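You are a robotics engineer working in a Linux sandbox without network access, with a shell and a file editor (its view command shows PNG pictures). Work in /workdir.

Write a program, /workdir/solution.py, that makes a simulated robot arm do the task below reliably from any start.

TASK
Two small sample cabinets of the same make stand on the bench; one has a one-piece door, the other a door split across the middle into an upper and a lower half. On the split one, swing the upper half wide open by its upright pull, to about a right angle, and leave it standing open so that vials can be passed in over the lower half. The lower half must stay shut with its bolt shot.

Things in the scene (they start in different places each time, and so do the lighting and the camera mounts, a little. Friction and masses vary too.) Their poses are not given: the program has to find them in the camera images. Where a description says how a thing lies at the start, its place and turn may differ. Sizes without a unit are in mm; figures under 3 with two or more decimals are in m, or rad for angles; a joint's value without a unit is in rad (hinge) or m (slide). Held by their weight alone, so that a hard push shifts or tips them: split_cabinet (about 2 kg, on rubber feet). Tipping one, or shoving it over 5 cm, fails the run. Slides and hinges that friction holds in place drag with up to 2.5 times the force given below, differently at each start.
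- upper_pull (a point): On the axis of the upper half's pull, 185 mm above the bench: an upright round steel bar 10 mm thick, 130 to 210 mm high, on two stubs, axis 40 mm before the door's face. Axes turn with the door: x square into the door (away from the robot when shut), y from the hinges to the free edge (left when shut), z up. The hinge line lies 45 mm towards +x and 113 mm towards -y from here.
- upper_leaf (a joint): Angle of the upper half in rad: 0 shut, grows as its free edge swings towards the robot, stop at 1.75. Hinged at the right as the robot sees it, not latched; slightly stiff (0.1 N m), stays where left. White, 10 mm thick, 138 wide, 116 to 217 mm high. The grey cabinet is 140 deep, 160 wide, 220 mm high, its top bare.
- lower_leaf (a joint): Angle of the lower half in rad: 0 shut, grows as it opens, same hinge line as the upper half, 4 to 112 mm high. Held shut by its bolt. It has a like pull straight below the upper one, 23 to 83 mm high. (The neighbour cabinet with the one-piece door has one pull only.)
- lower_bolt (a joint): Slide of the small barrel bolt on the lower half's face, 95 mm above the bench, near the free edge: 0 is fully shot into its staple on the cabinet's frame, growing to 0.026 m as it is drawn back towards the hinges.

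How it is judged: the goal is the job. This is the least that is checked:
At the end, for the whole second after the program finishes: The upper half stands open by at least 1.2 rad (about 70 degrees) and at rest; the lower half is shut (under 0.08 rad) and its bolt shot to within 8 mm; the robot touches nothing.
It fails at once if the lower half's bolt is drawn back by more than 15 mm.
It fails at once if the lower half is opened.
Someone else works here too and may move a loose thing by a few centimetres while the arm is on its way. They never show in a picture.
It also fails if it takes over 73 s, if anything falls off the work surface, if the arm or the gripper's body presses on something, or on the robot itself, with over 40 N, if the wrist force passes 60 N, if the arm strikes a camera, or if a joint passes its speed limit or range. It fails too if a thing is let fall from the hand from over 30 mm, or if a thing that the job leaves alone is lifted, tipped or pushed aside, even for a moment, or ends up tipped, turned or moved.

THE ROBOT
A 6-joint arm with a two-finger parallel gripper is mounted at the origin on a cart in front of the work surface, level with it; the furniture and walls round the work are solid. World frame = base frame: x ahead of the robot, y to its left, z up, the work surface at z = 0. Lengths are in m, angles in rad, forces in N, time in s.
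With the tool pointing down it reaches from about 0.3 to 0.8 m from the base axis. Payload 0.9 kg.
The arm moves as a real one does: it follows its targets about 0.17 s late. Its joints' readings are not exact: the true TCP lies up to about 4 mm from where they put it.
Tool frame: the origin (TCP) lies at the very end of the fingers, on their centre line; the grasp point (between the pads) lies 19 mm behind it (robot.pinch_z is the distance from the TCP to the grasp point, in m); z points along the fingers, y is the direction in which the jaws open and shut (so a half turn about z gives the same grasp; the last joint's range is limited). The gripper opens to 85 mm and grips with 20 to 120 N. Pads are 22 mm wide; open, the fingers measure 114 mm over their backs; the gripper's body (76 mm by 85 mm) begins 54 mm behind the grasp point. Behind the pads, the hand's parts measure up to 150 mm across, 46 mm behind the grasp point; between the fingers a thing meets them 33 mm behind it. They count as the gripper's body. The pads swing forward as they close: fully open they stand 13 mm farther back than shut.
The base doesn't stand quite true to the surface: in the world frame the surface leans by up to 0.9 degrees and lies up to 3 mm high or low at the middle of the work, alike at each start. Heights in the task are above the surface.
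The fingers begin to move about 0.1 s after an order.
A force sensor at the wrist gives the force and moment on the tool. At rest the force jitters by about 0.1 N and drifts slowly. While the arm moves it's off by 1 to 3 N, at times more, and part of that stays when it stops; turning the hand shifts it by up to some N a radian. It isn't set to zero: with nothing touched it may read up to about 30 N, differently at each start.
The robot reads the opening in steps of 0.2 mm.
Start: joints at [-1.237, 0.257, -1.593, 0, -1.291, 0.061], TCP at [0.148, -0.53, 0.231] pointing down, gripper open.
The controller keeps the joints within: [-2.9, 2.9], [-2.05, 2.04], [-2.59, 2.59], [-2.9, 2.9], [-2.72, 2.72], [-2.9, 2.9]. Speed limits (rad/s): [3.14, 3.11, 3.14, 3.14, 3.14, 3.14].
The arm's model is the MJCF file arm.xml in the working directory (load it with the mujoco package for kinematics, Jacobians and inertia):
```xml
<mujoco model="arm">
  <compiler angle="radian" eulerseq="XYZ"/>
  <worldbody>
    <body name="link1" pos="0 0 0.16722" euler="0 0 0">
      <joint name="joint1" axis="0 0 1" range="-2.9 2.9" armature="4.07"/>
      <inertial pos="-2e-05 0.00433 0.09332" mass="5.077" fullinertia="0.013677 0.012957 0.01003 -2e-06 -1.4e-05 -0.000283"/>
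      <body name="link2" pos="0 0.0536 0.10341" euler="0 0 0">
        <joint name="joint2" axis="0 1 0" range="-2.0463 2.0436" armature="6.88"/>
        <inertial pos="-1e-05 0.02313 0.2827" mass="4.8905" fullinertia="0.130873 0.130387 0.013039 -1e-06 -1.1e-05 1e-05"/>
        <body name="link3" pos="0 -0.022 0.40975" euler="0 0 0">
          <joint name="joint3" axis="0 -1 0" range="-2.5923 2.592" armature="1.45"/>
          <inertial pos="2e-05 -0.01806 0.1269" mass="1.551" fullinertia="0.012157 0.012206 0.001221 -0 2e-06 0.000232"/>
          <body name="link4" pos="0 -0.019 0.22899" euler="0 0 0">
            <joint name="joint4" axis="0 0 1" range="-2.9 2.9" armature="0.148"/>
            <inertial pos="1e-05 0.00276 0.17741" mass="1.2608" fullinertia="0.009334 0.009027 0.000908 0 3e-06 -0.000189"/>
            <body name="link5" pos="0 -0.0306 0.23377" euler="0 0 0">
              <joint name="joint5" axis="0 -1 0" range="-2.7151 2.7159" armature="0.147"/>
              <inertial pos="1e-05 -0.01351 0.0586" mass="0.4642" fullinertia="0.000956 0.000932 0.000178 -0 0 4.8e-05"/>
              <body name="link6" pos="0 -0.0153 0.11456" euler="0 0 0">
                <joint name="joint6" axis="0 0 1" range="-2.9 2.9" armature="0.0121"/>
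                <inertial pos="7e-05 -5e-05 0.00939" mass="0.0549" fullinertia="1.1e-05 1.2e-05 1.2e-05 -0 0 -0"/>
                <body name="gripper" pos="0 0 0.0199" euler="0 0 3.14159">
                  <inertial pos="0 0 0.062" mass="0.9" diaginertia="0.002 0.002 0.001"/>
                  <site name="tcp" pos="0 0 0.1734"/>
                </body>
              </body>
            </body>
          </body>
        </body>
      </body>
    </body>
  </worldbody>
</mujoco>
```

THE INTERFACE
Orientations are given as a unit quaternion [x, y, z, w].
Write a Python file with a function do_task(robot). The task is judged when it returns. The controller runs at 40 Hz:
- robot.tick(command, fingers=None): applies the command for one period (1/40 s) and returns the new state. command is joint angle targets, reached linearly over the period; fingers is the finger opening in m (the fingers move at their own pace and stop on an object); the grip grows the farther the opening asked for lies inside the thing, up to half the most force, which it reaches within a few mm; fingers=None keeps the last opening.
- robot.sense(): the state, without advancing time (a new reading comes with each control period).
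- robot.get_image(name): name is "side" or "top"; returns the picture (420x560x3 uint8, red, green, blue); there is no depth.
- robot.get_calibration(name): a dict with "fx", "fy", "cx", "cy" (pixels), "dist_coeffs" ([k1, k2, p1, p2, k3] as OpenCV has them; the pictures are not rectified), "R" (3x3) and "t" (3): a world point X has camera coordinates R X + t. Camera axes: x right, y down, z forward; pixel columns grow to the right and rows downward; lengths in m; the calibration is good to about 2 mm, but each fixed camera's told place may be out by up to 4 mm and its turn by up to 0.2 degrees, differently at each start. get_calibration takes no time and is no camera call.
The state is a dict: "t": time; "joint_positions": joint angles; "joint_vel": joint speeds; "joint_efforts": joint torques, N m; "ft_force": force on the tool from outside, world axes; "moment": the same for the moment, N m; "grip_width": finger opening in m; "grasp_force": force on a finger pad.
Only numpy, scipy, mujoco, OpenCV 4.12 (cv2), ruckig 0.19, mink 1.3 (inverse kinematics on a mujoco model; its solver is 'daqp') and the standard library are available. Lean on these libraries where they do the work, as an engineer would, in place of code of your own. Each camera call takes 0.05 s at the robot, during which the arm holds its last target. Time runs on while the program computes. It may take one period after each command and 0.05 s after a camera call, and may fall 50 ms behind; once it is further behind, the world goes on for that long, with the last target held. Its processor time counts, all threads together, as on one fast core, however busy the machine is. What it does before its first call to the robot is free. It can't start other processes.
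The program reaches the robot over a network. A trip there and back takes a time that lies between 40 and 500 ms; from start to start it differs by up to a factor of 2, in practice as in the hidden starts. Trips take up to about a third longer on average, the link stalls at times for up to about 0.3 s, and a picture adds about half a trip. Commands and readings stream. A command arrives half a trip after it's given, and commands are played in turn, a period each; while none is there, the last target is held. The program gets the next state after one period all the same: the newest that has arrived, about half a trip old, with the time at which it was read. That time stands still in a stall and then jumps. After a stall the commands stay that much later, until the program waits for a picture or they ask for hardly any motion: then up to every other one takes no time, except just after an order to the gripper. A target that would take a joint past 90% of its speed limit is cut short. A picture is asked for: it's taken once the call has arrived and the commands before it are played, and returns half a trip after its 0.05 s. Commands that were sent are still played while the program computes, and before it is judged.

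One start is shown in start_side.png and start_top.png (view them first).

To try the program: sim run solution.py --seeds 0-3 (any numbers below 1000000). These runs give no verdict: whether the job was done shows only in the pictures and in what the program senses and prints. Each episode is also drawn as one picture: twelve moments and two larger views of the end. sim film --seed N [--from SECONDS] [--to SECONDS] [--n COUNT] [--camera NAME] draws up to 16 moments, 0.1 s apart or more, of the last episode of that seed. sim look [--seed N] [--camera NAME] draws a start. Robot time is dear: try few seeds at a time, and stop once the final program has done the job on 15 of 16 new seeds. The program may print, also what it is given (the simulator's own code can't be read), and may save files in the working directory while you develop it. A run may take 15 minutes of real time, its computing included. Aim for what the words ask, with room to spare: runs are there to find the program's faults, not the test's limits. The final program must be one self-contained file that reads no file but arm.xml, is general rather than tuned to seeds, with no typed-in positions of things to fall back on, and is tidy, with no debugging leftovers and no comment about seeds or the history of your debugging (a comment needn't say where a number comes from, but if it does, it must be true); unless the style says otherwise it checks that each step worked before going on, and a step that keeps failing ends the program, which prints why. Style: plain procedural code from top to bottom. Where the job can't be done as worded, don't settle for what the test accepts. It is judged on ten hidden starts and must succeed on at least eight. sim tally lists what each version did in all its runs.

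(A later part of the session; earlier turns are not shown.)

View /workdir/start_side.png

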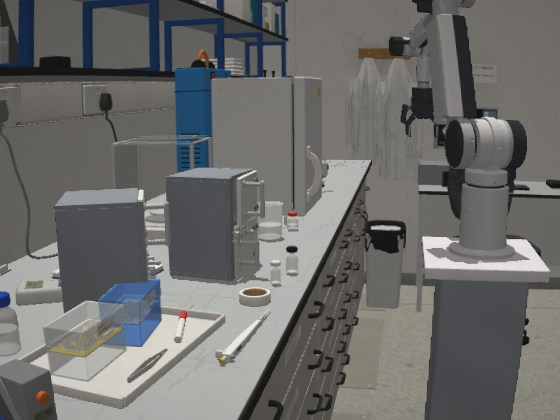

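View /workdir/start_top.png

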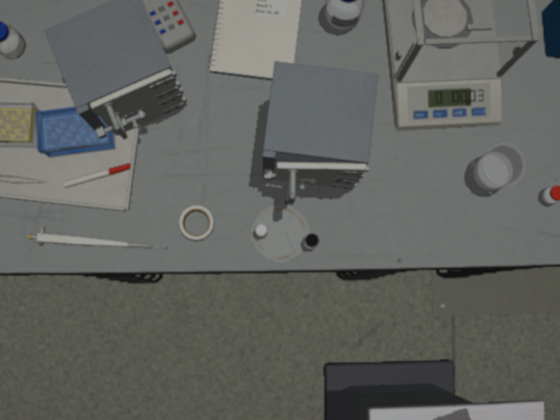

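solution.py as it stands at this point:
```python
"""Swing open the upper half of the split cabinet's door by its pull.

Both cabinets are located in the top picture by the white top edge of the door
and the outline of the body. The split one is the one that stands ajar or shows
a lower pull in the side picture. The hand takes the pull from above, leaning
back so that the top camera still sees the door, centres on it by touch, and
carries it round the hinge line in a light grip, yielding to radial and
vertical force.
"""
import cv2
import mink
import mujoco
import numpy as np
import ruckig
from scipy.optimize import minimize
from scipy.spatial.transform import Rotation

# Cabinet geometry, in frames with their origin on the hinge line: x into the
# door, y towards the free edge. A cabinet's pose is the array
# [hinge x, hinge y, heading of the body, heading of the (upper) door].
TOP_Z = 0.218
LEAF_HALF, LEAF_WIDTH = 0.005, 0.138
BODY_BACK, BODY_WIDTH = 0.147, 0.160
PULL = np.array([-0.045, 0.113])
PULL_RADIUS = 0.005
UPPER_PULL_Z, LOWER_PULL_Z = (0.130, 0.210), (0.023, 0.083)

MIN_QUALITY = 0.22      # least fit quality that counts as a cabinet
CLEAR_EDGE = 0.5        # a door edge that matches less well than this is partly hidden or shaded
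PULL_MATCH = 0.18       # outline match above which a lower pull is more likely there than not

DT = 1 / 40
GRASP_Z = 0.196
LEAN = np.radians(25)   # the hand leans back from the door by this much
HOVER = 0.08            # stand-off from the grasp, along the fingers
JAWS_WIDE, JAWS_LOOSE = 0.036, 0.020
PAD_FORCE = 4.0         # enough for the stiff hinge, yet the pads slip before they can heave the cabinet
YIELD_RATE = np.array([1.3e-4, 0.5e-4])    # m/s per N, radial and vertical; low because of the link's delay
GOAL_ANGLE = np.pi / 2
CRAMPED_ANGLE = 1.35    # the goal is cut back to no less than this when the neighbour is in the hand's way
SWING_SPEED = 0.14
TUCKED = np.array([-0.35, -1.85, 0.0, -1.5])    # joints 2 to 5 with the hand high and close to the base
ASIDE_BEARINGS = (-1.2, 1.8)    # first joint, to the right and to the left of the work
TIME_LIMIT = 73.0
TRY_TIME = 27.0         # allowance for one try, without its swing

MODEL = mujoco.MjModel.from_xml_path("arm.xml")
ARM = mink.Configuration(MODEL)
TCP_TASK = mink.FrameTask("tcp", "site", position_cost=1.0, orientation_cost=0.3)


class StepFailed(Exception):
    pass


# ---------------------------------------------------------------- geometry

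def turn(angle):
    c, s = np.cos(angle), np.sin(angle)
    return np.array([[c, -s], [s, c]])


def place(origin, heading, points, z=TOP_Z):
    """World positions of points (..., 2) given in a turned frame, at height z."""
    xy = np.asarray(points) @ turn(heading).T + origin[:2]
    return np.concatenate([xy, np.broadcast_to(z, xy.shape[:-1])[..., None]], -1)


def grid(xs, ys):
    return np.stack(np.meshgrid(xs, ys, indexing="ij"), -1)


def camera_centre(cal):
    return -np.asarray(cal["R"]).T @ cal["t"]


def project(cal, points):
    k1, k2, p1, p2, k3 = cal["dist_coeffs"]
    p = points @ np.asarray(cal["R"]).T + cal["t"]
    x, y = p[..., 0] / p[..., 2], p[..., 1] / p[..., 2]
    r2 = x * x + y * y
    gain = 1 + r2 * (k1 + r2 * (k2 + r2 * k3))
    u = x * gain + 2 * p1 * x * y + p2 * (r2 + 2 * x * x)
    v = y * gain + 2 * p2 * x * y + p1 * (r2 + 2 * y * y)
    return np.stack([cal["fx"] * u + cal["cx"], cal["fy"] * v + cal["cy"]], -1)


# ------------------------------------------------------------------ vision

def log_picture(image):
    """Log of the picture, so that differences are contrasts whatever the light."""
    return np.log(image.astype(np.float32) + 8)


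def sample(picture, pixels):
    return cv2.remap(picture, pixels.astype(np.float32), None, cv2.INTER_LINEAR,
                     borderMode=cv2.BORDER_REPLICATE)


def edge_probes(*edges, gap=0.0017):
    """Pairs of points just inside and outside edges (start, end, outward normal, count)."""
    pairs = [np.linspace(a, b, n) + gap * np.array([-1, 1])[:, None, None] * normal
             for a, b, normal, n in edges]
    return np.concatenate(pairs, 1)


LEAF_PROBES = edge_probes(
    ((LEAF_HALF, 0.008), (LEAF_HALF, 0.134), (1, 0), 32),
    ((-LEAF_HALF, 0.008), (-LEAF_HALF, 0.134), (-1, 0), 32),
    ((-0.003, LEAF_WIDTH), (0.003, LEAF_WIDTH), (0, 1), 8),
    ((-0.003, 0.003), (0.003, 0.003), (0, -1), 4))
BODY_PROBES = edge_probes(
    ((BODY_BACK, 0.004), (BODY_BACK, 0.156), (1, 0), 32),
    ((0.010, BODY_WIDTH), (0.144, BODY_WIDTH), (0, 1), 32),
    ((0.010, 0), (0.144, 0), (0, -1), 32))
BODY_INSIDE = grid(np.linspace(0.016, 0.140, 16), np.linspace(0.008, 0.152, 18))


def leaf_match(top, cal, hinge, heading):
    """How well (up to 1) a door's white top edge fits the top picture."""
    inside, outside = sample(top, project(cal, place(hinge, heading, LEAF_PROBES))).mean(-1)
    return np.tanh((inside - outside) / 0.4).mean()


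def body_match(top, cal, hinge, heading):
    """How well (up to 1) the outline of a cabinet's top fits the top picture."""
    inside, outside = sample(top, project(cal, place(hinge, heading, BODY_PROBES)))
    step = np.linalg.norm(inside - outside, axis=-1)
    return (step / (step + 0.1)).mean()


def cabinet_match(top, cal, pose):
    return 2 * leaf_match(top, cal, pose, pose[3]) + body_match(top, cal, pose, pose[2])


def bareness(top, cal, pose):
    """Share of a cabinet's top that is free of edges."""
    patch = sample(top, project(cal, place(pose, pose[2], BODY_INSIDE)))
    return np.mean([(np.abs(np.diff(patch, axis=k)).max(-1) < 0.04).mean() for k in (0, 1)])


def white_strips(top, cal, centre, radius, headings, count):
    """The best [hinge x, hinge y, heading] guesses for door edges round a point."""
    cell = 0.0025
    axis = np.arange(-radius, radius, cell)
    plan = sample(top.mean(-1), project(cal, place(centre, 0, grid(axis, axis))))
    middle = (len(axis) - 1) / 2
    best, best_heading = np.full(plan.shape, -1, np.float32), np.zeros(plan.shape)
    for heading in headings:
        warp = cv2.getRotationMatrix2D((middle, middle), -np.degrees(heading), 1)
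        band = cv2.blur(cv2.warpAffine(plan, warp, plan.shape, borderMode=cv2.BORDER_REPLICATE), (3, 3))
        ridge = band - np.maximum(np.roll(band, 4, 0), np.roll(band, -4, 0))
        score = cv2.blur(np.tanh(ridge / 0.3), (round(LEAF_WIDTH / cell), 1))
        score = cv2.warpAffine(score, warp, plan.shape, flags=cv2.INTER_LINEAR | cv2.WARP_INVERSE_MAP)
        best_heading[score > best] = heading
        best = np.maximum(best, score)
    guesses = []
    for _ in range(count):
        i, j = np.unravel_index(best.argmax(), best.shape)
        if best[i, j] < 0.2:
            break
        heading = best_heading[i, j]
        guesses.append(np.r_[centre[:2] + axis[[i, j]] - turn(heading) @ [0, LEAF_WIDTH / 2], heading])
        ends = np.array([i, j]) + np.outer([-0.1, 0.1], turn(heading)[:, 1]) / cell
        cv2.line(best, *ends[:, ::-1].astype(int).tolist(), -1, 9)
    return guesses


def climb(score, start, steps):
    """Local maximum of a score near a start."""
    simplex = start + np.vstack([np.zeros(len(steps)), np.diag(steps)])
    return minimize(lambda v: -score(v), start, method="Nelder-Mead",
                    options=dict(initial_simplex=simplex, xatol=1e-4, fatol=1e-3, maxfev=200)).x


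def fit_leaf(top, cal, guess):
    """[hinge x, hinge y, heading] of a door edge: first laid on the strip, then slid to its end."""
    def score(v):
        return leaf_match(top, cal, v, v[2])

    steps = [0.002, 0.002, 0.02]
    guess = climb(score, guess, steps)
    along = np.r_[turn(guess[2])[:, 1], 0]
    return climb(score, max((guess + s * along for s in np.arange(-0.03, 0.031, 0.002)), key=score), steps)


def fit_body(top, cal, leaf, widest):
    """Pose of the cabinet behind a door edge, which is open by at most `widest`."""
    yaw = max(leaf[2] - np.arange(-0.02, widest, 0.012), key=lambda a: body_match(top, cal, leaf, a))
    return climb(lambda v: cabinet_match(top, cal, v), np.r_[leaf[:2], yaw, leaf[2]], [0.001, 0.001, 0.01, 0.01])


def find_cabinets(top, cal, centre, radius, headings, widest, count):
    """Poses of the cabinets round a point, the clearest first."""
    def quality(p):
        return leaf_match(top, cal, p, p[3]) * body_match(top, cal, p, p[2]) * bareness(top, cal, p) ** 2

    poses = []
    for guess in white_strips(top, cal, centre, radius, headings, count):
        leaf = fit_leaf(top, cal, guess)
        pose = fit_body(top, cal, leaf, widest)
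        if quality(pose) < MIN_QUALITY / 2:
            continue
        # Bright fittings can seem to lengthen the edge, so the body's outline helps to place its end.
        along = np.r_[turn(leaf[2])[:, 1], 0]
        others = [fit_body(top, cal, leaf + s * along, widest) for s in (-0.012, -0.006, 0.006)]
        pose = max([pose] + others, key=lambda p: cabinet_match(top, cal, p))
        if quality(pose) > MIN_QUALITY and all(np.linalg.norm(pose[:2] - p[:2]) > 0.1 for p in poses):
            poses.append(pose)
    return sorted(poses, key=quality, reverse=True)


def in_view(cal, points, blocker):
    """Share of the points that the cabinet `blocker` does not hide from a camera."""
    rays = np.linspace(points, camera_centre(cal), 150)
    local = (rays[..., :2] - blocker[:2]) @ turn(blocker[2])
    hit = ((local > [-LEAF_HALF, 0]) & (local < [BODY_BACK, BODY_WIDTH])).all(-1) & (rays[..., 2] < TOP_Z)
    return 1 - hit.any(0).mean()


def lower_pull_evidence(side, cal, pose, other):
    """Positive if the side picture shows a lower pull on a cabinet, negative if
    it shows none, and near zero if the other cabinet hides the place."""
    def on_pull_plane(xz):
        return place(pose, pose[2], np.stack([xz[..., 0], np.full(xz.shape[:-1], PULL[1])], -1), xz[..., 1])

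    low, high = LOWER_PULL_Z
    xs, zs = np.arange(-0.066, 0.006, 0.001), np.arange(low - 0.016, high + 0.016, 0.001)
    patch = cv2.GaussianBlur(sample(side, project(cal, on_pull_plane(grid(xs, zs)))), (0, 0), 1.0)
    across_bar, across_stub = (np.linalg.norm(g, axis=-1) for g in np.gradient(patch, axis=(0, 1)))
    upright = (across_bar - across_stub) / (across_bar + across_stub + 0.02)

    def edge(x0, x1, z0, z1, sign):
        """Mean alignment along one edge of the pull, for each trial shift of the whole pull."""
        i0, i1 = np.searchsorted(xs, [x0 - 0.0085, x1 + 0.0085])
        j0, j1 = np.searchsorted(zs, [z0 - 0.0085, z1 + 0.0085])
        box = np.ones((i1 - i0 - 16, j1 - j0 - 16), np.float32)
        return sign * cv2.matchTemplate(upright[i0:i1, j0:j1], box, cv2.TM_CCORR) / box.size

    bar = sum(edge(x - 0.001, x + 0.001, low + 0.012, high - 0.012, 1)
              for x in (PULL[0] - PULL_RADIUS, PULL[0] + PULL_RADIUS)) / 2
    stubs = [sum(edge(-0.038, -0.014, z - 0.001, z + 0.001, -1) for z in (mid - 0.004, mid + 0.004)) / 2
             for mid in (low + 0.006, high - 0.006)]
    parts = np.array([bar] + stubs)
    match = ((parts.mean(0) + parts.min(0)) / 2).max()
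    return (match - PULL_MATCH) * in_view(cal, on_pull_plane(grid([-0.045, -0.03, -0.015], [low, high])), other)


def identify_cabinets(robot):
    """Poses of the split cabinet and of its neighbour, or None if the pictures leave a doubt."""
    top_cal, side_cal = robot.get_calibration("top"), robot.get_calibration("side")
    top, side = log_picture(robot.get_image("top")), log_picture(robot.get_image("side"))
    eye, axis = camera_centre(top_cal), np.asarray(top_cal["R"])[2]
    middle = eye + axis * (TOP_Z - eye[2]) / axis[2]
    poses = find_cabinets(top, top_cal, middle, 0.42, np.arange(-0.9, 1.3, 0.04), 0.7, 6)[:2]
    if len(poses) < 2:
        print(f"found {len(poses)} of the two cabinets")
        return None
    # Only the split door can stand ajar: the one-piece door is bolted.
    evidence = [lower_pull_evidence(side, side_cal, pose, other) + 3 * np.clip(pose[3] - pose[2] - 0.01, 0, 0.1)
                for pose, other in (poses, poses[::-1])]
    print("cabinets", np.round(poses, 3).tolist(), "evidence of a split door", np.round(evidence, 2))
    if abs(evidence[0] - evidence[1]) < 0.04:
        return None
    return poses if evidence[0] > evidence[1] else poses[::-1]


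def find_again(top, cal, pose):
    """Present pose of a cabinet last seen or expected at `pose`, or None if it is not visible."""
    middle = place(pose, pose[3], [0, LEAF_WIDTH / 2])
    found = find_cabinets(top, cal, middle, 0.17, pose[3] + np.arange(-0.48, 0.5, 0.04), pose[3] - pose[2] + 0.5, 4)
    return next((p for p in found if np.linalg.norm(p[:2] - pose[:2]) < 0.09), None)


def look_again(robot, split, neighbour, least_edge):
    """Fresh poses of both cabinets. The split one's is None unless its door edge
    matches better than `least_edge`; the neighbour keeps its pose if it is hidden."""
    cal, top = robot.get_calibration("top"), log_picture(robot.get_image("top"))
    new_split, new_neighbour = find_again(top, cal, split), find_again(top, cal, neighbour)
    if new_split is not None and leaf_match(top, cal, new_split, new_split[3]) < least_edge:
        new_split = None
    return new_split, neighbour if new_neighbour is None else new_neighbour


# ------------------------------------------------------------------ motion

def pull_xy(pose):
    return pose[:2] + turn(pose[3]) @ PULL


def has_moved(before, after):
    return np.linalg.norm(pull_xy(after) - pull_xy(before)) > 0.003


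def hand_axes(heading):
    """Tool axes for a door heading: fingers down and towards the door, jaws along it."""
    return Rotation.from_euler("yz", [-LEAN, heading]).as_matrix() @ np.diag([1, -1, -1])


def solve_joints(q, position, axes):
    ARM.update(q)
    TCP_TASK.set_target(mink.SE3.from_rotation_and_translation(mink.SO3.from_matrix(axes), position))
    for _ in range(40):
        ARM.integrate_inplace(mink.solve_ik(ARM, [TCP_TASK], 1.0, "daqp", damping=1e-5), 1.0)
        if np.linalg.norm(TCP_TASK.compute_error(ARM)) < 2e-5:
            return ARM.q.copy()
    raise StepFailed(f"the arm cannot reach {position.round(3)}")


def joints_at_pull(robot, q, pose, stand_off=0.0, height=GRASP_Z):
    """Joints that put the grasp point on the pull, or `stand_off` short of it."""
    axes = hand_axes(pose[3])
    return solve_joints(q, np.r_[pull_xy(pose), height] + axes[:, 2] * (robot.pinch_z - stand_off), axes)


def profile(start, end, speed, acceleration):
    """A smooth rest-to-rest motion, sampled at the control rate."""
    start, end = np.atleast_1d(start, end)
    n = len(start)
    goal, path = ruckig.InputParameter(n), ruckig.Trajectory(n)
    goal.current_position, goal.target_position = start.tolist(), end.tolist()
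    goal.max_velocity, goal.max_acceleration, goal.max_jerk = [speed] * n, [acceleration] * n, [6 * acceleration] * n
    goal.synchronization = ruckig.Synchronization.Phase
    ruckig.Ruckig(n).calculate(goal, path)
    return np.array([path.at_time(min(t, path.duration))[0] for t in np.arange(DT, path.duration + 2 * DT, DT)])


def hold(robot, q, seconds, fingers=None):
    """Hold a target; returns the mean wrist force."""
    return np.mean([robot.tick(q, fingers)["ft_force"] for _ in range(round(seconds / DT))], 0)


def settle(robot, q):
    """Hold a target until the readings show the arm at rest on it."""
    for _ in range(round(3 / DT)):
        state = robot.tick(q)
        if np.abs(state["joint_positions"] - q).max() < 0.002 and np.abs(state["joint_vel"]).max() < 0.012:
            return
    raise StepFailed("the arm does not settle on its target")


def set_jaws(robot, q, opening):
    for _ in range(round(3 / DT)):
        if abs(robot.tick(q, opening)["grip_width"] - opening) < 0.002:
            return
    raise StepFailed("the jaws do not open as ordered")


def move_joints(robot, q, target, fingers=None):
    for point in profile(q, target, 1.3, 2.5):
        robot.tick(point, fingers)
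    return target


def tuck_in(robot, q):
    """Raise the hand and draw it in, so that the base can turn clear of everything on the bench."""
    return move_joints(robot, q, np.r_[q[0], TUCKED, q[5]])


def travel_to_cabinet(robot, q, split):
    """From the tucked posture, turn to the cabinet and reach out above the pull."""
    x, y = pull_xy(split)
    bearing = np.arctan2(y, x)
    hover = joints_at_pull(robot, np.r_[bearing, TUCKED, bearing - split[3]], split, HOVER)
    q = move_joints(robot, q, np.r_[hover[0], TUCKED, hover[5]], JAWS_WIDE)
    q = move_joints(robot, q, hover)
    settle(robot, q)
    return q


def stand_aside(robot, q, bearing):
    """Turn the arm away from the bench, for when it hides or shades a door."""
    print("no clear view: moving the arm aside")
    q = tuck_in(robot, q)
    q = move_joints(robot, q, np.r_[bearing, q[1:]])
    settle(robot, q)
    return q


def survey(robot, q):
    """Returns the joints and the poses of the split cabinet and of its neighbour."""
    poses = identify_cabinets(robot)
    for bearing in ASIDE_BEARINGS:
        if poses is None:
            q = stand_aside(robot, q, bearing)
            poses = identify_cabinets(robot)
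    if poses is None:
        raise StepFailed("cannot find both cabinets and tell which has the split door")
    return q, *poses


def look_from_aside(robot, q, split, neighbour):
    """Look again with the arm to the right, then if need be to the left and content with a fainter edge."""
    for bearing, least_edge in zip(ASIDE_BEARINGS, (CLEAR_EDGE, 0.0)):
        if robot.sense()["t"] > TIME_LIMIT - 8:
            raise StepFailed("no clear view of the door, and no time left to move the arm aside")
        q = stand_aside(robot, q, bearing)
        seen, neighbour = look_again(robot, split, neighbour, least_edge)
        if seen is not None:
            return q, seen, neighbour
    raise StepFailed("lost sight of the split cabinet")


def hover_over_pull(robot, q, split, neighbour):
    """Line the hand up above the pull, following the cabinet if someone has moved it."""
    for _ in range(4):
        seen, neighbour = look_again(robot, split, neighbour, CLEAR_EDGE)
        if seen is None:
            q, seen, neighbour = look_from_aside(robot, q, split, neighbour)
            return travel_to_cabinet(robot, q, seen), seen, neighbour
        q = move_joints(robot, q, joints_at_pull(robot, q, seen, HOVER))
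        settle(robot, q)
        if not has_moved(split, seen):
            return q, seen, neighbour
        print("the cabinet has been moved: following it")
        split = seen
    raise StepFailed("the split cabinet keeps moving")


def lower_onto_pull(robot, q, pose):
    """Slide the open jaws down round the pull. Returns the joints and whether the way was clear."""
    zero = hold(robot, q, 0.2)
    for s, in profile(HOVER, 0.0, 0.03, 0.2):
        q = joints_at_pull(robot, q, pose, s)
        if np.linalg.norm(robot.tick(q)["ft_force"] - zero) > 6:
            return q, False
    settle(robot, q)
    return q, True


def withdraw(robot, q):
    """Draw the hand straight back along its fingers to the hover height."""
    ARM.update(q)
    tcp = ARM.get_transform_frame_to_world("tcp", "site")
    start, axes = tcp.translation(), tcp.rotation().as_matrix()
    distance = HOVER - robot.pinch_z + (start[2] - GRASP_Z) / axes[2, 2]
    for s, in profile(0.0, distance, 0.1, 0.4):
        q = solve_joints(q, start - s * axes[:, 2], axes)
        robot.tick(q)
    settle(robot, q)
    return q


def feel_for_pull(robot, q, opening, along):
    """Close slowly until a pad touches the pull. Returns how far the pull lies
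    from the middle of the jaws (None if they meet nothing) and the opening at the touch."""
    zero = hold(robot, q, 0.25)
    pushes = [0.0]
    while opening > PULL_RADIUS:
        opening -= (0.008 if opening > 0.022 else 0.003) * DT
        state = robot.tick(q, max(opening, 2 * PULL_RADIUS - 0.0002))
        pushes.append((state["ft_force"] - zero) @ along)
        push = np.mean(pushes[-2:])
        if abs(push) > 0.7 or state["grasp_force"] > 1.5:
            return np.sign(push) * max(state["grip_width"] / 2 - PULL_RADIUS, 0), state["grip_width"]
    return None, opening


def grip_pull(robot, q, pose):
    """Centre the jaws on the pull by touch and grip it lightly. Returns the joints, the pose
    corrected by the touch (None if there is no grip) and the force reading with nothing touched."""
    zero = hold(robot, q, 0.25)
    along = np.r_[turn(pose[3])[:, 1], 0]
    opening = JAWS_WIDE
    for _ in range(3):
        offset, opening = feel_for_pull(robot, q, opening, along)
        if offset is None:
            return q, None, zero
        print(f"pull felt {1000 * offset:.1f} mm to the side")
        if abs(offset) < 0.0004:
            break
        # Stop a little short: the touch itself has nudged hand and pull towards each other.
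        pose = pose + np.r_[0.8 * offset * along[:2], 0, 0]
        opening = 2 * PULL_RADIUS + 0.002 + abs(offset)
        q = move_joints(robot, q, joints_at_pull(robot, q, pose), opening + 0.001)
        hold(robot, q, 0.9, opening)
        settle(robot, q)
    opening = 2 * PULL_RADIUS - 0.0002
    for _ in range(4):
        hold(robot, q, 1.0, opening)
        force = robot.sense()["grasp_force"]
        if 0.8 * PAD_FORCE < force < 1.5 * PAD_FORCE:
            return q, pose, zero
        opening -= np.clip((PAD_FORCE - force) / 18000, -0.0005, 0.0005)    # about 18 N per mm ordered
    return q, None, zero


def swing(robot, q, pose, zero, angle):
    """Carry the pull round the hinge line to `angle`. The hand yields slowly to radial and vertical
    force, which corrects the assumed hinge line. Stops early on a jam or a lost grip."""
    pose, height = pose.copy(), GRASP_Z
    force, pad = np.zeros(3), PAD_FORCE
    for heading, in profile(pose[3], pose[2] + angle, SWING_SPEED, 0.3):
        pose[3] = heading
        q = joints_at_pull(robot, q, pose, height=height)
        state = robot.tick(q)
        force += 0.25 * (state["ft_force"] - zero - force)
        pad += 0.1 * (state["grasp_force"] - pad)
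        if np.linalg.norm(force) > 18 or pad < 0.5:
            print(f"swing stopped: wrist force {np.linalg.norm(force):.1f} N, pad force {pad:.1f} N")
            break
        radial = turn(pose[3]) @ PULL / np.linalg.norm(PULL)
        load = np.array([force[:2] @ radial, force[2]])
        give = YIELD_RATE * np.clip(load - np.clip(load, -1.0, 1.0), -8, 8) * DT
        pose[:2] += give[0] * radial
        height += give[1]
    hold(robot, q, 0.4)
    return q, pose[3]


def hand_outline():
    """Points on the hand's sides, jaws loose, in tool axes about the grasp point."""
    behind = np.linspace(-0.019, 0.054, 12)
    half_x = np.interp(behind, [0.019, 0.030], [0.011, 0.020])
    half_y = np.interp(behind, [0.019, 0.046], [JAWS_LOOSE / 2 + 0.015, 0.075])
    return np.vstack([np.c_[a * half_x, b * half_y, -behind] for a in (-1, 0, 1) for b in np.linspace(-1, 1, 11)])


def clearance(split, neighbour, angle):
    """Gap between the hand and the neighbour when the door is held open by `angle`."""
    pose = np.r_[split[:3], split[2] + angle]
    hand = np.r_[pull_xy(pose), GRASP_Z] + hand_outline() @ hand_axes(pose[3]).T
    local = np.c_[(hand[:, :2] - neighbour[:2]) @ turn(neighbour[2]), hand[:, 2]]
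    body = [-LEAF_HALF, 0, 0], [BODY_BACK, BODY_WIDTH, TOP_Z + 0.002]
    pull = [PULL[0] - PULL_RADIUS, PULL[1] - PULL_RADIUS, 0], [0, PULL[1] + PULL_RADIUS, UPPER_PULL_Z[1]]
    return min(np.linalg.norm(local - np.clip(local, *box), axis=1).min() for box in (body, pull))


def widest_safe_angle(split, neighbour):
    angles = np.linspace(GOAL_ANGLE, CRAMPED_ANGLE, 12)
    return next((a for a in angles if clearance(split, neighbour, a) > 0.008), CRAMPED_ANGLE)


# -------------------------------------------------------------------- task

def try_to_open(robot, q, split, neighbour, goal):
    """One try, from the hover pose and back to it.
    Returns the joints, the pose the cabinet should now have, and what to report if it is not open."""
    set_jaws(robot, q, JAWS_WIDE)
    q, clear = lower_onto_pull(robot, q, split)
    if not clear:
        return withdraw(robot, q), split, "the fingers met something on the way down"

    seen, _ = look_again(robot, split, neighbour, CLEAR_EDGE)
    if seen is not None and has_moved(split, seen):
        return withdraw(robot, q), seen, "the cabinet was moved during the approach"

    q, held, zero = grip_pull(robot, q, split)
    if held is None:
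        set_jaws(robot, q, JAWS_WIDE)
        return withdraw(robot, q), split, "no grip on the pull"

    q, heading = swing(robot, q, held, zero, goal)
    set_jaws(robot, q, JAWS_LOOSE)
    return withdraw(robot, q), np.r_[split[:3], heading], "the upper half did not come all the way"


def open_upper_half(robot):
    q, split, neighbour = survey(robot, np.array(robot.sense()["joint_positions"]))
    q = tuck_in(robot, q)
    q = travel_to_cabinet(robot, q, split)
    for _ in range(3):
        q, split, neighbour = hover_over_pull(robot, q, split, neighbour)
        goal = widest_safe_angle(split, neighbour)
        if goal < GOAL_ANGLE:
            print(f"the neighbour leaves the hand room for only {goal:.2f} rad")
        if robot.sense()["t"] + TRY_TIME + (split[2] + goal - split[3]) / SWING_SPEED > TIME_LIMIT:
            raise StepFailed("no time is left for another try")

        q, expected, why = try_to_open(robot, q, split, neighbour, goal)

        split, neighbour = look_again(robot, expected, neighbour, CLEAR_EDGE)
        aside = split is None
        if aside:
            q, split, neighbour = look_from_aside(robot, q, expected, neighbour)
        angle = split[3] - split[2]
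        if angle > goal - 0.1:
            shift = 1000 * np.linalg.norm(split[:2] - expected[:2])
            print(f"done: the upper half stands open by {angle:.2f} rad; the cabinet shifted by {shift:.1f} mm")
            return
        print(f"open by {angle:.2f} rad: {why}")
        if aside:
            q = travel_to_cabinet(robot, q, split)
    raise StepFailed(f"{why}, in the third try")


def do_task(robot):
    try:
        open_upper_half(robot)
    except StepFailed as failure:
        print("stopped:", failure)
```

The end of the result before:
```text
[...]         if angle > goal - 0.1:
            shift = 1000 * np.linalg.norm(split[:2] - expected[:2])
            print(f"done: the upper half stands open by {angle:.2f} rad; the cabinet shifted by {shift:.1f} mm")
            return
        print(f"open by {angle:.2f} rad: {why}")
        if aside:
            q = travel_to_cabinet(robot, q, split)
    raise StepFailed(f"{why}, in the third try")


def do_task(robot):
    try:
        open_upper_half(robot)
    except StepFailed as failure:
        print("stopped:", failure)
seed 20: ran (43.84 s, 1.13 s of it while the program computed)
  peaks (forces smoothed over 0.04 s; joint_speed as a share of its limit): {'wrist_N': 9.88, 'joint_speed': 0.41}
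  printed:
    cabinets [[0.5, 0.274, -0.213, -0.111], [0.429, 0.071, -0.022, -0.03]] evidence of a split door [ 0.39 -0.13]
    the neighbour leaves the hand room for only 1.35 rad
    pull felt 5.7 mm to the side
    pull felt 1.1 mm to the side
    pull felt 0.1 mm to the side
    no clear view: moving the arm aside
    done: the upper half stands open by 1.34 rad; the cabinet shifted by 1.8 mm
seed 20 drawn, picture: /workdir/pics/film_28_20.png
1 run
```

```bash
cd /workdir; python - <<'E'
s=open('solution.py').read()
old=s[s.index("        # Stop a little short"):s.index("    opening = 2 * PULL_RADIUS - 0.0002\n")]
s=s.replace(old,'''        pose = pose + np.r_[offset * along[:2], 0, 0]
        q = move_joints(robot, q, joints_at_pull(robot, q, pose), opening + 0.002)
        settle(robot, q)
        opening = 2 * PULL_RADIUS + 0.004
        hold(robot, q, 1.0, opening)
''')
s=s.replace('''        hold(robot, q, 1.0, opening)
        force =''','''        hold(robot, q, 1.2, opening)
        force =''').replace("force < 1.5 * PAD_FORCE","force < 2 * PAD_FORCE")
s=s.replace("# enough for the stiff hinge, yet the pads slip before they can heave the cabinet","# a light grip limits the force that path errors can put on the cabinet")
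s=s.replace('''    while opening > PULL_RADIUS:
''','''    while opening > PULL_RADIUS:    # runs on past the bar's thickness, because the readings come late
''')
open('solution.py','w').write(s)
E
sim run solution.py --seeds 1000-1003
```

```text
seed 1000: ran (40.08 s, 1.32 s of it while the program computed)
  peaks (forces smoothed over 0.04 s; joint_speed as a share of its limit): {'wrist_N': 9.2, 'joint_speed': 0.41}
  printed:
    cabinets [[0.564, 0.129, 0.107, 0.103], [0.525, 0.335, -0.069, 0.144]] evidence of a split door [-0.13  0.53]
    pull felt 1.5 mm to the side
    pull felt 0.2 mm to the side
    done: the upper half stands open by 1.53 rad; the cabinet shifted by 2.5 mm
seed 1001: ran (39.03 s, 1.03 s of it while the program computed)
  peaks (forces smoothed over 0.04 s; joint_speed as a share of its limit): {'wrist_N': 7.65, 'joint_speed': 0.41}
  printed:
    cabinets [[0.453, 0.025, -0.168, -0.127], [0.543, 0.325, -0.241, -0.247]] evidence of a split door [ 0.26 -0.18]
    pull felt 5.7 mm to the side
    pull felt 0.2 mm to the side
    done: the upper half stands open by 1.56 rad; the cabinet shifted by 0.5 mm
seed 1002: ran (37.56 s, 1.48 s of it while the program computed)
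  peaks (forces smoothed over 0.04 s; joint_speed as a share of its limit): {'wrist_N': 6.63, 'joint_speed': 0.41}
  printed:
    cabinets [[0.439, 0.326, 0.035, 0.119], [0.539, 0.14, -0.145, -0.151]] evidence of a split door [0.29 0.  ]
    pull felt 3.9 mm to the side
    pull felt 0.0 mm to the side
    done: the upper half stands open by 1.57 rad; the cabinet shifted by 0.8 mm
seed 1003: ran (37.52 s, 1.43 s of it while the program computed)
  peaks (forces smoothed over 0.04 s; joint_speed as a share of its limit): {'wrist_N': 8.28, 'joint_speed': 0.41}
  printed:
    cabinets [[0.552, 0.366, 0.198, 0.198], [0.447, 0.155, -0.092, 0.088]] evidence of a split door [-0.3   0.34]
    pull felt -0.2 mm to the side
    done: the upper half stands open by 1.52 rad; the cabinet shifted by 1.5 mm
seed 1000 drawn, picture: /workdir/pics/film_32_1000.png
seed 1001 drawn, picture: /workdir/pics/film_32_1001.png
seed 1002 drawn, picture: /workdir/pics/film_32_1002.png
seed 1003 drawn, picture: /workdir/pics/film_32_1003.png
4 run
```

```bash
cd /workdir; sim run solution.py --seeds 1004-1007 | grep -v drawn; sim run solution.py --seeds 1008-1011 | grep -v drawn
```

```text
seed 1004: ran (41.3 s, 1.81 s of it while the program computed)
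  peaks (forces smoothed over 0.04 s; joint_speed as a share of its limit): {'wrist_N': 9.34, 'joint_speed': 0.41}
  printed:
    cabinets [[0.552, 0.341, 0.066, 0.056], [0.493, 0.127, 0.076, 0.275]] evidence of a split door [-0.21  0.44]
    pull felt 5.0 mm to the side
    pull felt 0.0 mm to the side
    no clear view: moving the arm aside
    done: the upper half stands open by 1.54 rad; the cabinet shifted by 1.0 mm
seed 1005: ran (38.96 s, 1.16 s of it while the program computed)
  peaks (forces smoothed over 0.04 s; joint_speed as a share of its limit): {'wrist_N': 8.85, 'joint_speed': 0.41}
  printed:
    cabinets [[0.532, 0.369, -0.183, -0.187], [0.431, 0.112, -0.074, 0.005]] evidence of a split door [-0.14  0.47]
    pull felt 5.7 mm to the side
    pull felt 0.2 mm to the side
    done: the upper half stands open by 1.54 rad; the cabinet shifted by 1.1 mm
seed 1006: ran (37.9 s, 1.15 s of it while the program computed)
  peaks (forces smoothed over 0.04 s; joint_speed as a share of its limit): {'wrist_N': 10.45, 'joint_speed': 0.41}
  printed:
    cabinets [[0.464, 0.048, 0.052, 0.05], [0.512, 0.346, -0.18, -0.063]] evidence of a split door [-0.18  0.59]
    pull felt -0.4 mm to the side
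    done: the upper half stands open by 1.54 rad; the cabinet shifted by 0.6 mm
seed 1007: ran (40.13 s, 1.09 s of it while the program computed)
  peaks (forces smoothed over 0.04 s; joint_speed as a share of its limit): {'wrist_N': 7.35, 'joint_speed': 0.41}
  printed:
    cabinets [[0.497, 0.394, 0.103, 0.113], [0.43, 0.082, -0.08, -0.073]] evidence of a split door [ 0.35 -0.27]
    pull felt 2.7 mm to the side
    pull felt 0.2 mm to the side
    done: the upper half stands open by 1.55 rad; the cabinet shifted by 0.8 mm
4 run
seed 1008: ran (40.07 s, 1.34 s of it while the program computed)
  peaks (forces smoothed over 0.04 s; joint_speed as a share of its limit): {'wrist_N': 9.05, 'joint_speed': 0.41}
  printed:
    cabinets [[0.54, 0.381, 0.188, 0.271], [0.543, 0.187, -0.107, -0.116]] evidence of a split door [ 0.44 -0.11]
    pull felt 2.5 mm to the side
    pull felt 0.0 mm to the side
    done: the upper half stands open by 1.57 rad; the cabinet shifted by 1.9 mm
seed 1009: ran (39.94 s, 1.68 s of it while the program computed)
  peaks (forces smoothed over 0.04 s; joint_speed as a share of its limit): {'wrist_N': 7.49, 'joint_speed': 0.41}
  printed:
    cabinets [[0.535, 0.377, 0.168, 0.162], [0.426, 0.159, -0.064, -0.026]] evidence of a split door [-0.2   0.27]
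    pull felt 3.3 mm to the side
    pull felt 0.2 mm to the side
    done: the upper half stands open by 1.56 rad; the cabinet shifted by 0.5 mm
seed 1010: ran (39.68 s, 1.12 s of it while the program computed)
  peaks (forces smoothed over 0.04 s; joint_speed as a share of its limit): {'wrist_N': 10.13, 'joint_speed': 0.41}
  printed:
    cabinets [[0.443, 0.037, -0.098, -0.096], [0.458, 0.282, 0.048, 0.212]] evidence of a split door [-0.11  0.46]
    pull felt 0.9 mm to the side
    pull felt 0.1 mm to the side
    done: the upper half stands open by 1.53 rad; the cabinet shifted by 0.7 mm
seed 1011: ran (43.13 s, 1.34 s of it while the program computed)
  peaks (forces smoothed over 0.04 s; joint_speed as a share of its limit): {'wrist_N': 9.36, 'joint_speed': 0.41}
  printed:
    cabinets [[0.531, 0.339, 0.044, 0.163], [0.574, 0.109, 0.339, 0.343]] evidence of a split door [ 0.59 -0.09]
    pull felt 0.9 mm to the side
    pull felt 0.0 mm to the side
    done: the upper half stands open by 1.53 rad; the cabinet shifted by 6.8 mm
4 run
```

```bash
cd /workdir; sim run solution.py --seeds 1012-1015 | grep -v drawn; sim tally solution.py; python - <<'E'
import cv2,glob,numpy as np
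I=[cv2.imread(glob.glob(f'pics/film_*_{s}.png')[0]) for s in range(1000,1016)]
T=[np.hstack([i[675:1035,60:540],i[800:1040,760:1000].repeat(3,0).repeat(3,1)[::2,::2]]) for i in I]
for k in range(2): cv2.imwrite(f'pics/ends{k}.png',np.vstack([np.hstack(T[i:i+2]) for i in range(8*k,8*k+8,2)]))
E
```

View /workdir/pics/ends0.png

View /workdir/pics/ends1.png

```text
seed 1012: ran (39.28 s, 1.22 s of it while the program computed)
  peaks (forces smoothed over 0.04 s; joint_speed as a share of its limit): {'wrist_N': 9.42, 'joint_speed': 0.41}
  printed:
    cabinets [[0.537, 0.417, -0.366, -0.367], [0.516, 0.15, 0.298, 0.471]] evidence of a split door [-0.12  0.57]
    pull felt 2.0 mm to the side
    pull felt -0.2 mm to the side
    done: the upper half stands open by 1.54 rad; the cabinet shifted by 3.1 mm
seed 1013: ran (42.44 s, 1.25 s of it while the program computed)
  peaks (forces smoothed over 0.04 s; joint_speed as a share of its limit): {'wrist_N': 7.32, 'joint_speed': 0.41}
  printed:
    cabinets [[0.46, 0.123, -0.324, -0.19], [0.563, 0.331, 0.028, 0.028]] evidence of a split door [ 0.54 -0.34]
    pull felt 1.2 mm to the side
    pull felt 0.0 mm to the side
    done: the upper half stands open by 1.53 rad; the cabinet shifted by 1.5 mm
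seed 1014: ran (38.95 s, 1.5 s of it while the program computed)
  peaks (forces smoothed over 0.04 s; joint_speed as a share of its limit): {'wrist_N': 9.59, 'joint_speed': 0.41}
  printed:
    cabinets [[0.515, 0.283, -0.189, -0.041], [0.448, 0.078, -0.228, -0.224]] evidence of a split door [ 0.49 -0.23]
    pull felt 0.2 mm to the side
    done: the upper half stands open by 1.55 rad; the cabinet shifted by 1.1 mm
seed 1015: ran (38.72 s, 1.36 s of it while the program computed)
  peaks (forces smoothed over 0.04 s; joint_speed as a share of its limit): {'wrist_N': 9.66, 'joint_speed': 0.41}
  printed:
    cabinets [[0.567, 0.125, 0.17, 0.164], [0.562, 0.347, 0.167, 0.24]] evidence of a split door [-0.13  0.33]
    pull felt -4.5 mm to the side
    pull felt -0.0 mm to the side
    done: the upper half stands open by 1.55 rad; the cabinet shifted by 0.2 mm
4 run
version 1, dev/capture.py: 12 runs, on seeds 0-11; peak wrist force 0 N, highest fall 0 mm, largest shift of a thing to be left alone 0 mm
version 2, dev/exp1.py: 3 runs, on seeds 0-2; peak wrist force 28 N, highest fall 0 mm, largest shift of a thing to be left alone 0 mm
version 3, dev/exp2.py: 4 runs, on seeds 0,2,160,162; peak wrist force 12 N, highest fall 0 mm, largest shift of a thing to be left alone 0 mm
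version 4, dev/exp2.py: 4 runs, on seeds 2,20-22; peak wrist force 10 N, highest fall 0 mm, largest shift of a thing to be left alone 0 mm
version 5, dev/exp2.py: 1 runs, on seeds 20; peak wrist force 8 N, highest fall 0 mm, largest shift of a thing to be left alone 0 mm
version 6, dev/expA.py: 1 runs, on seeds 23; peak wrist force 9 N, highest fall 0 mm, largest shift of a thing to be left alone 0 mm
version 7, dev/expB.py: 1 runs, on seeds 24; peak wrist force 9 N, highest fall 0 mm, largest shift of a thing to be left alone 0 mm
version 8, dev/expC.py: 1 runs, on seeds 25; peak wrist force 8 N, highest fall 0 mm, largest shift of a thing to be left alone 0 mm
version 9, solution.py: 1 runs, on seeds 20; peak wrist force 10 N, highest fall 0 mm, largest shift of a thing to be left alone 0 mm
version 10, solution.py as it stands: 16 runs, on seeds 1000-1015; peak wrist force 10 N, highest fall 0 mm, largest shift of a thing to be left alone 0 mm
```

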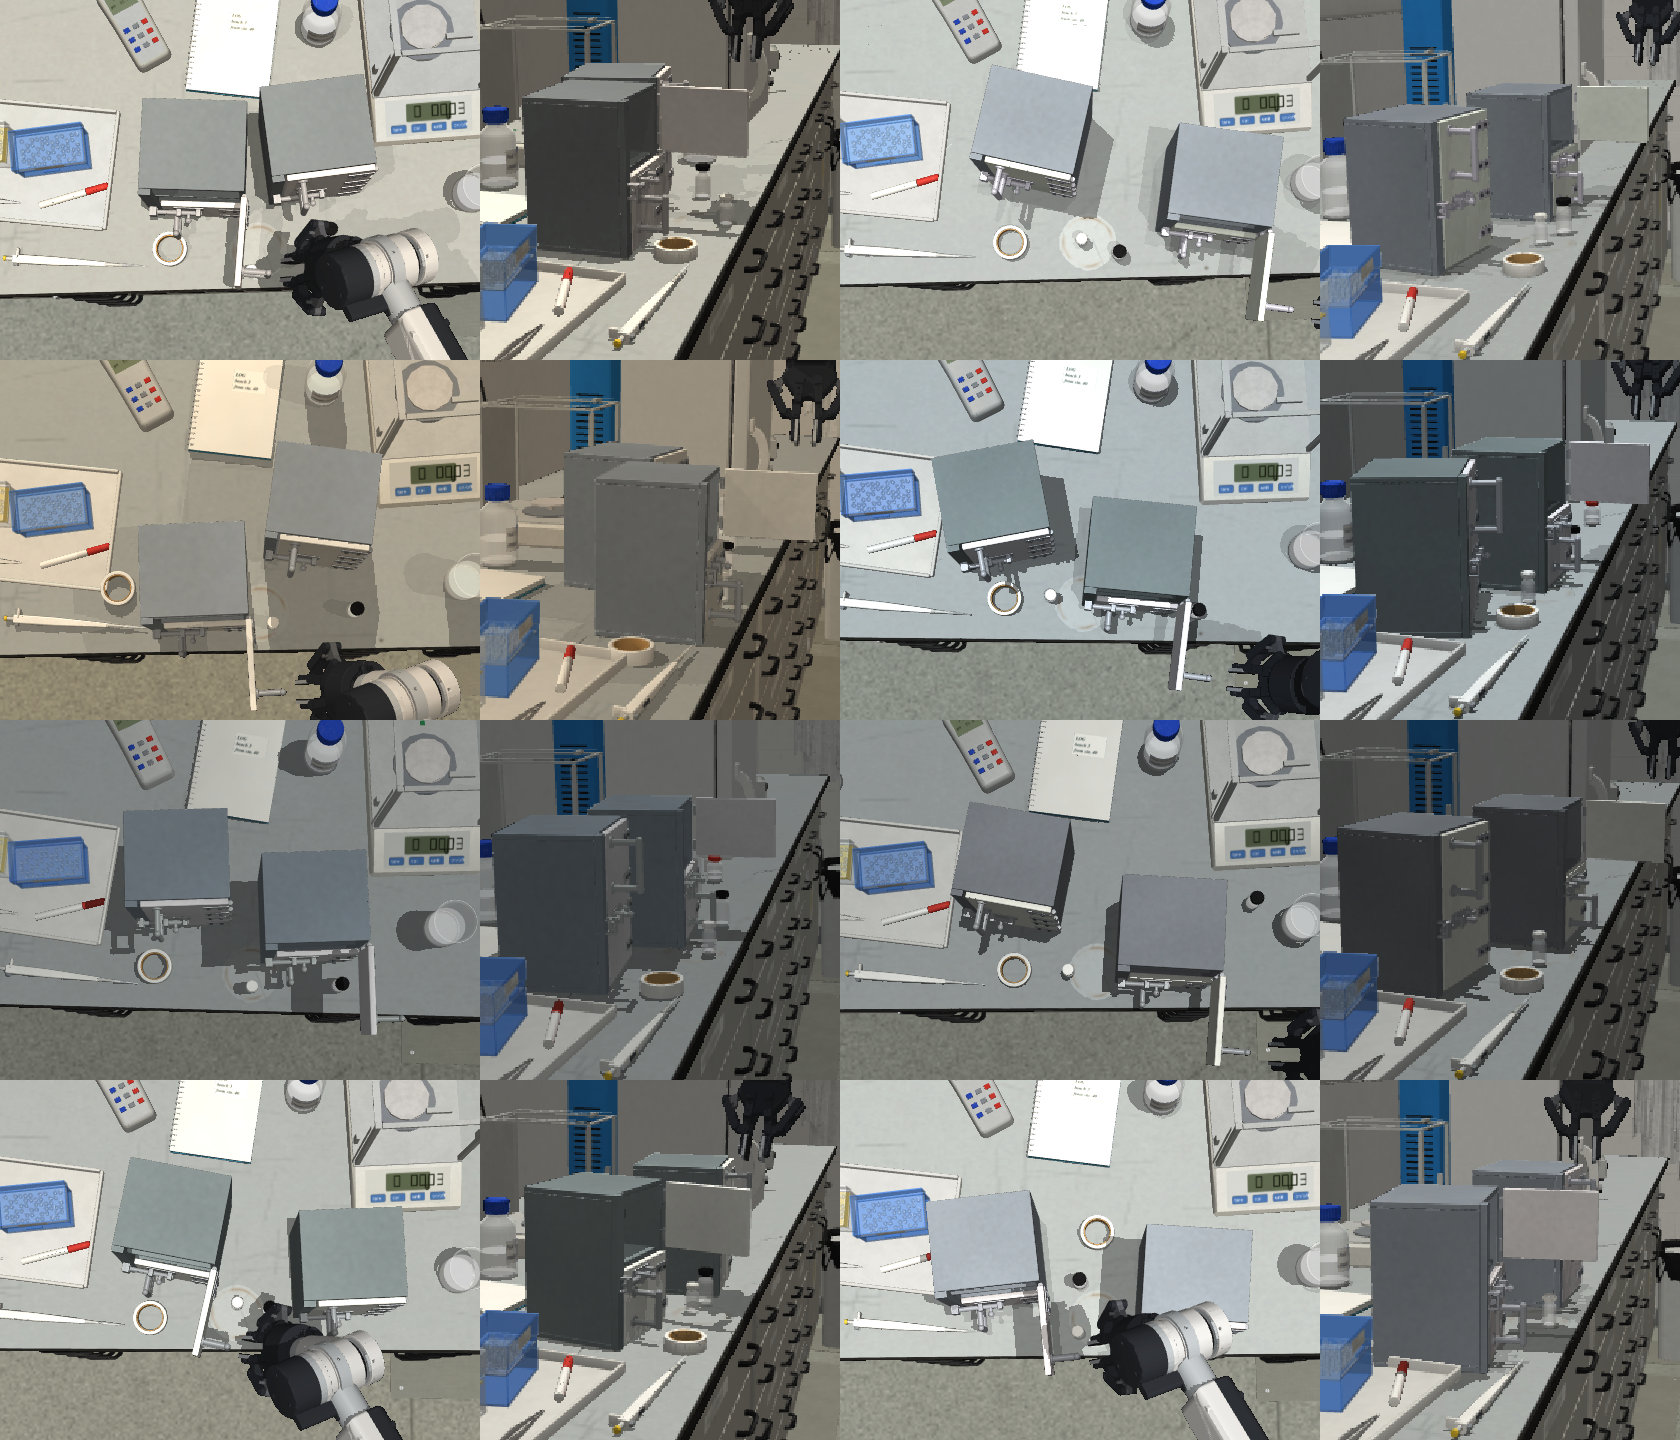

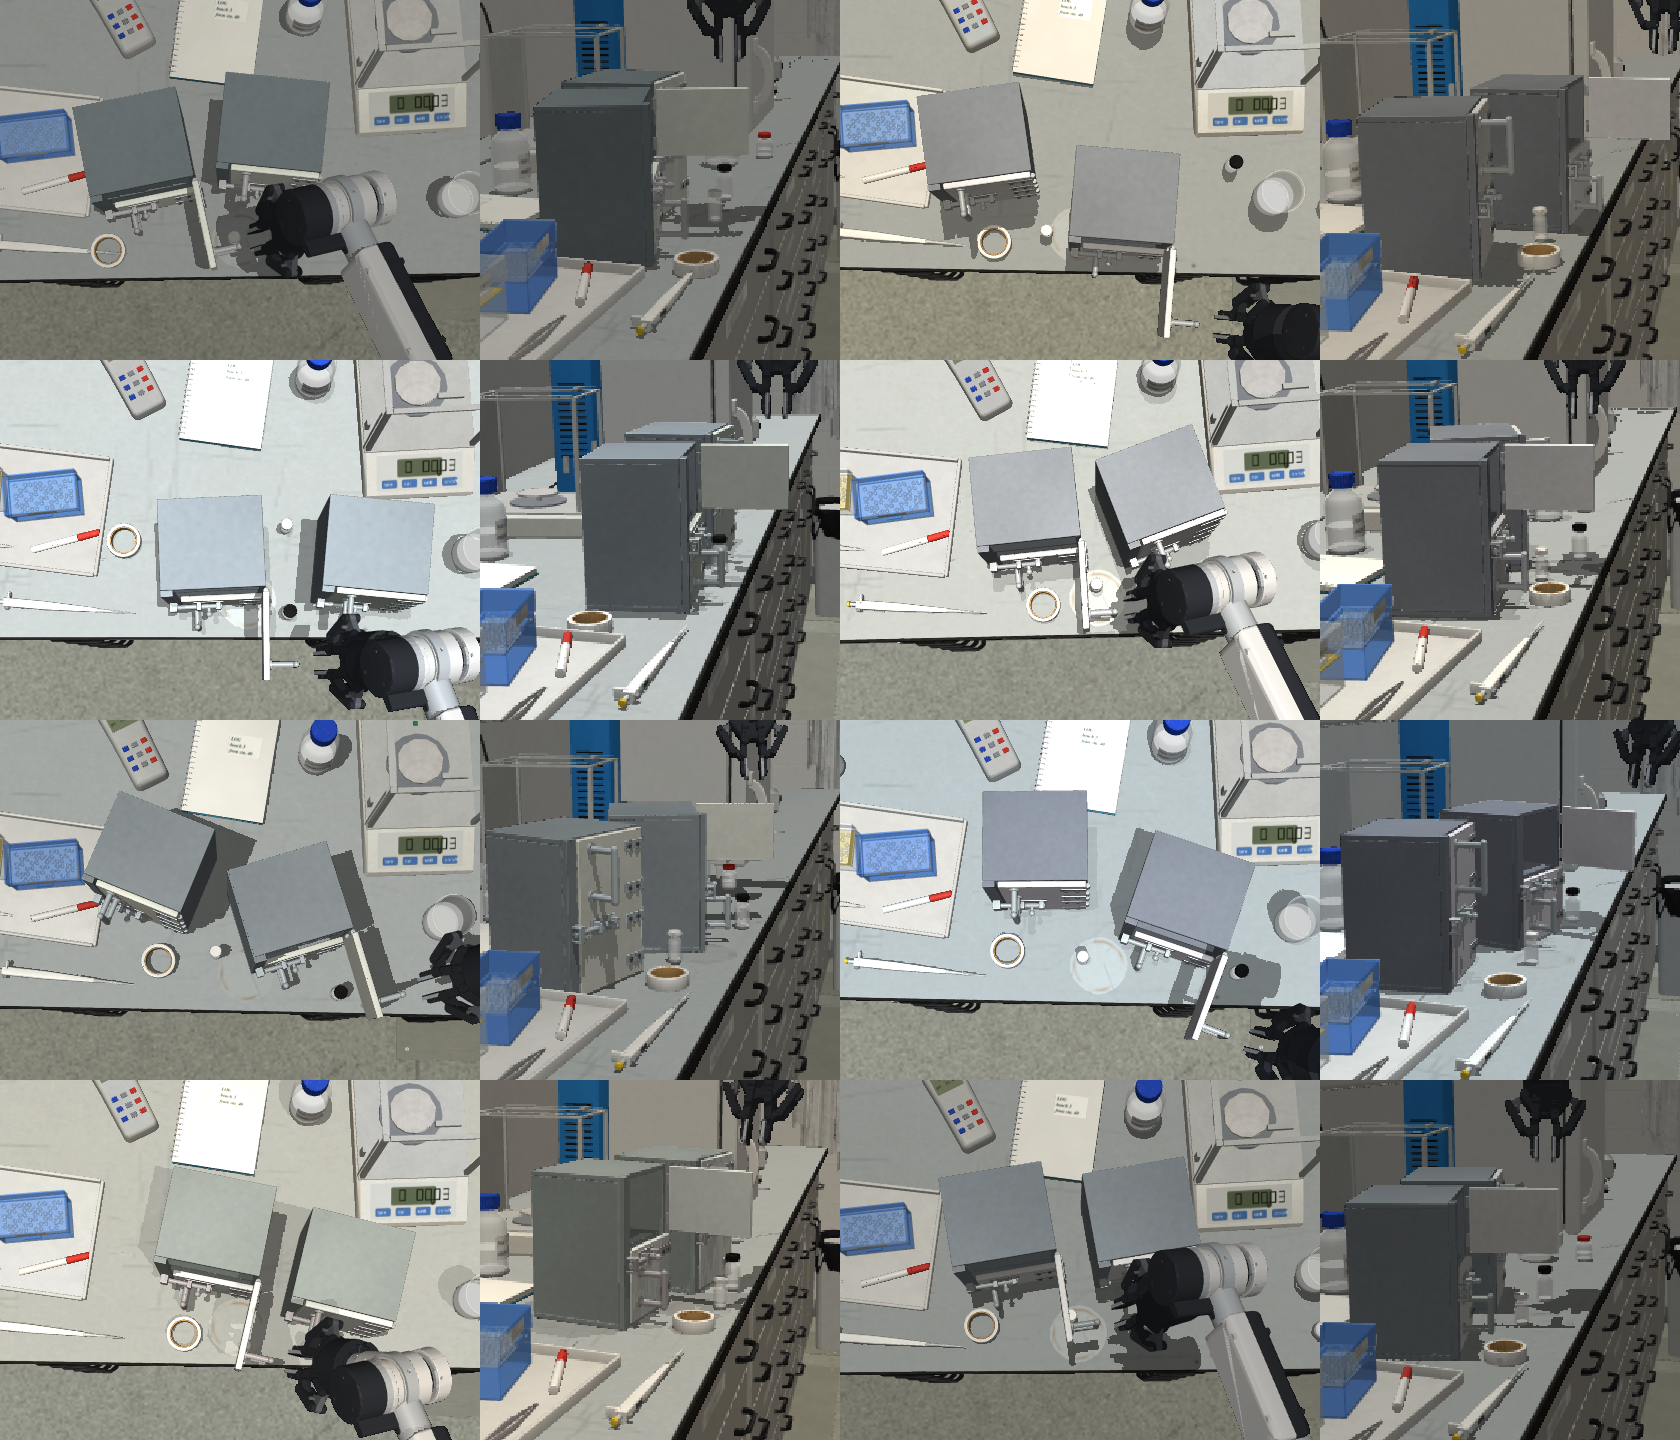

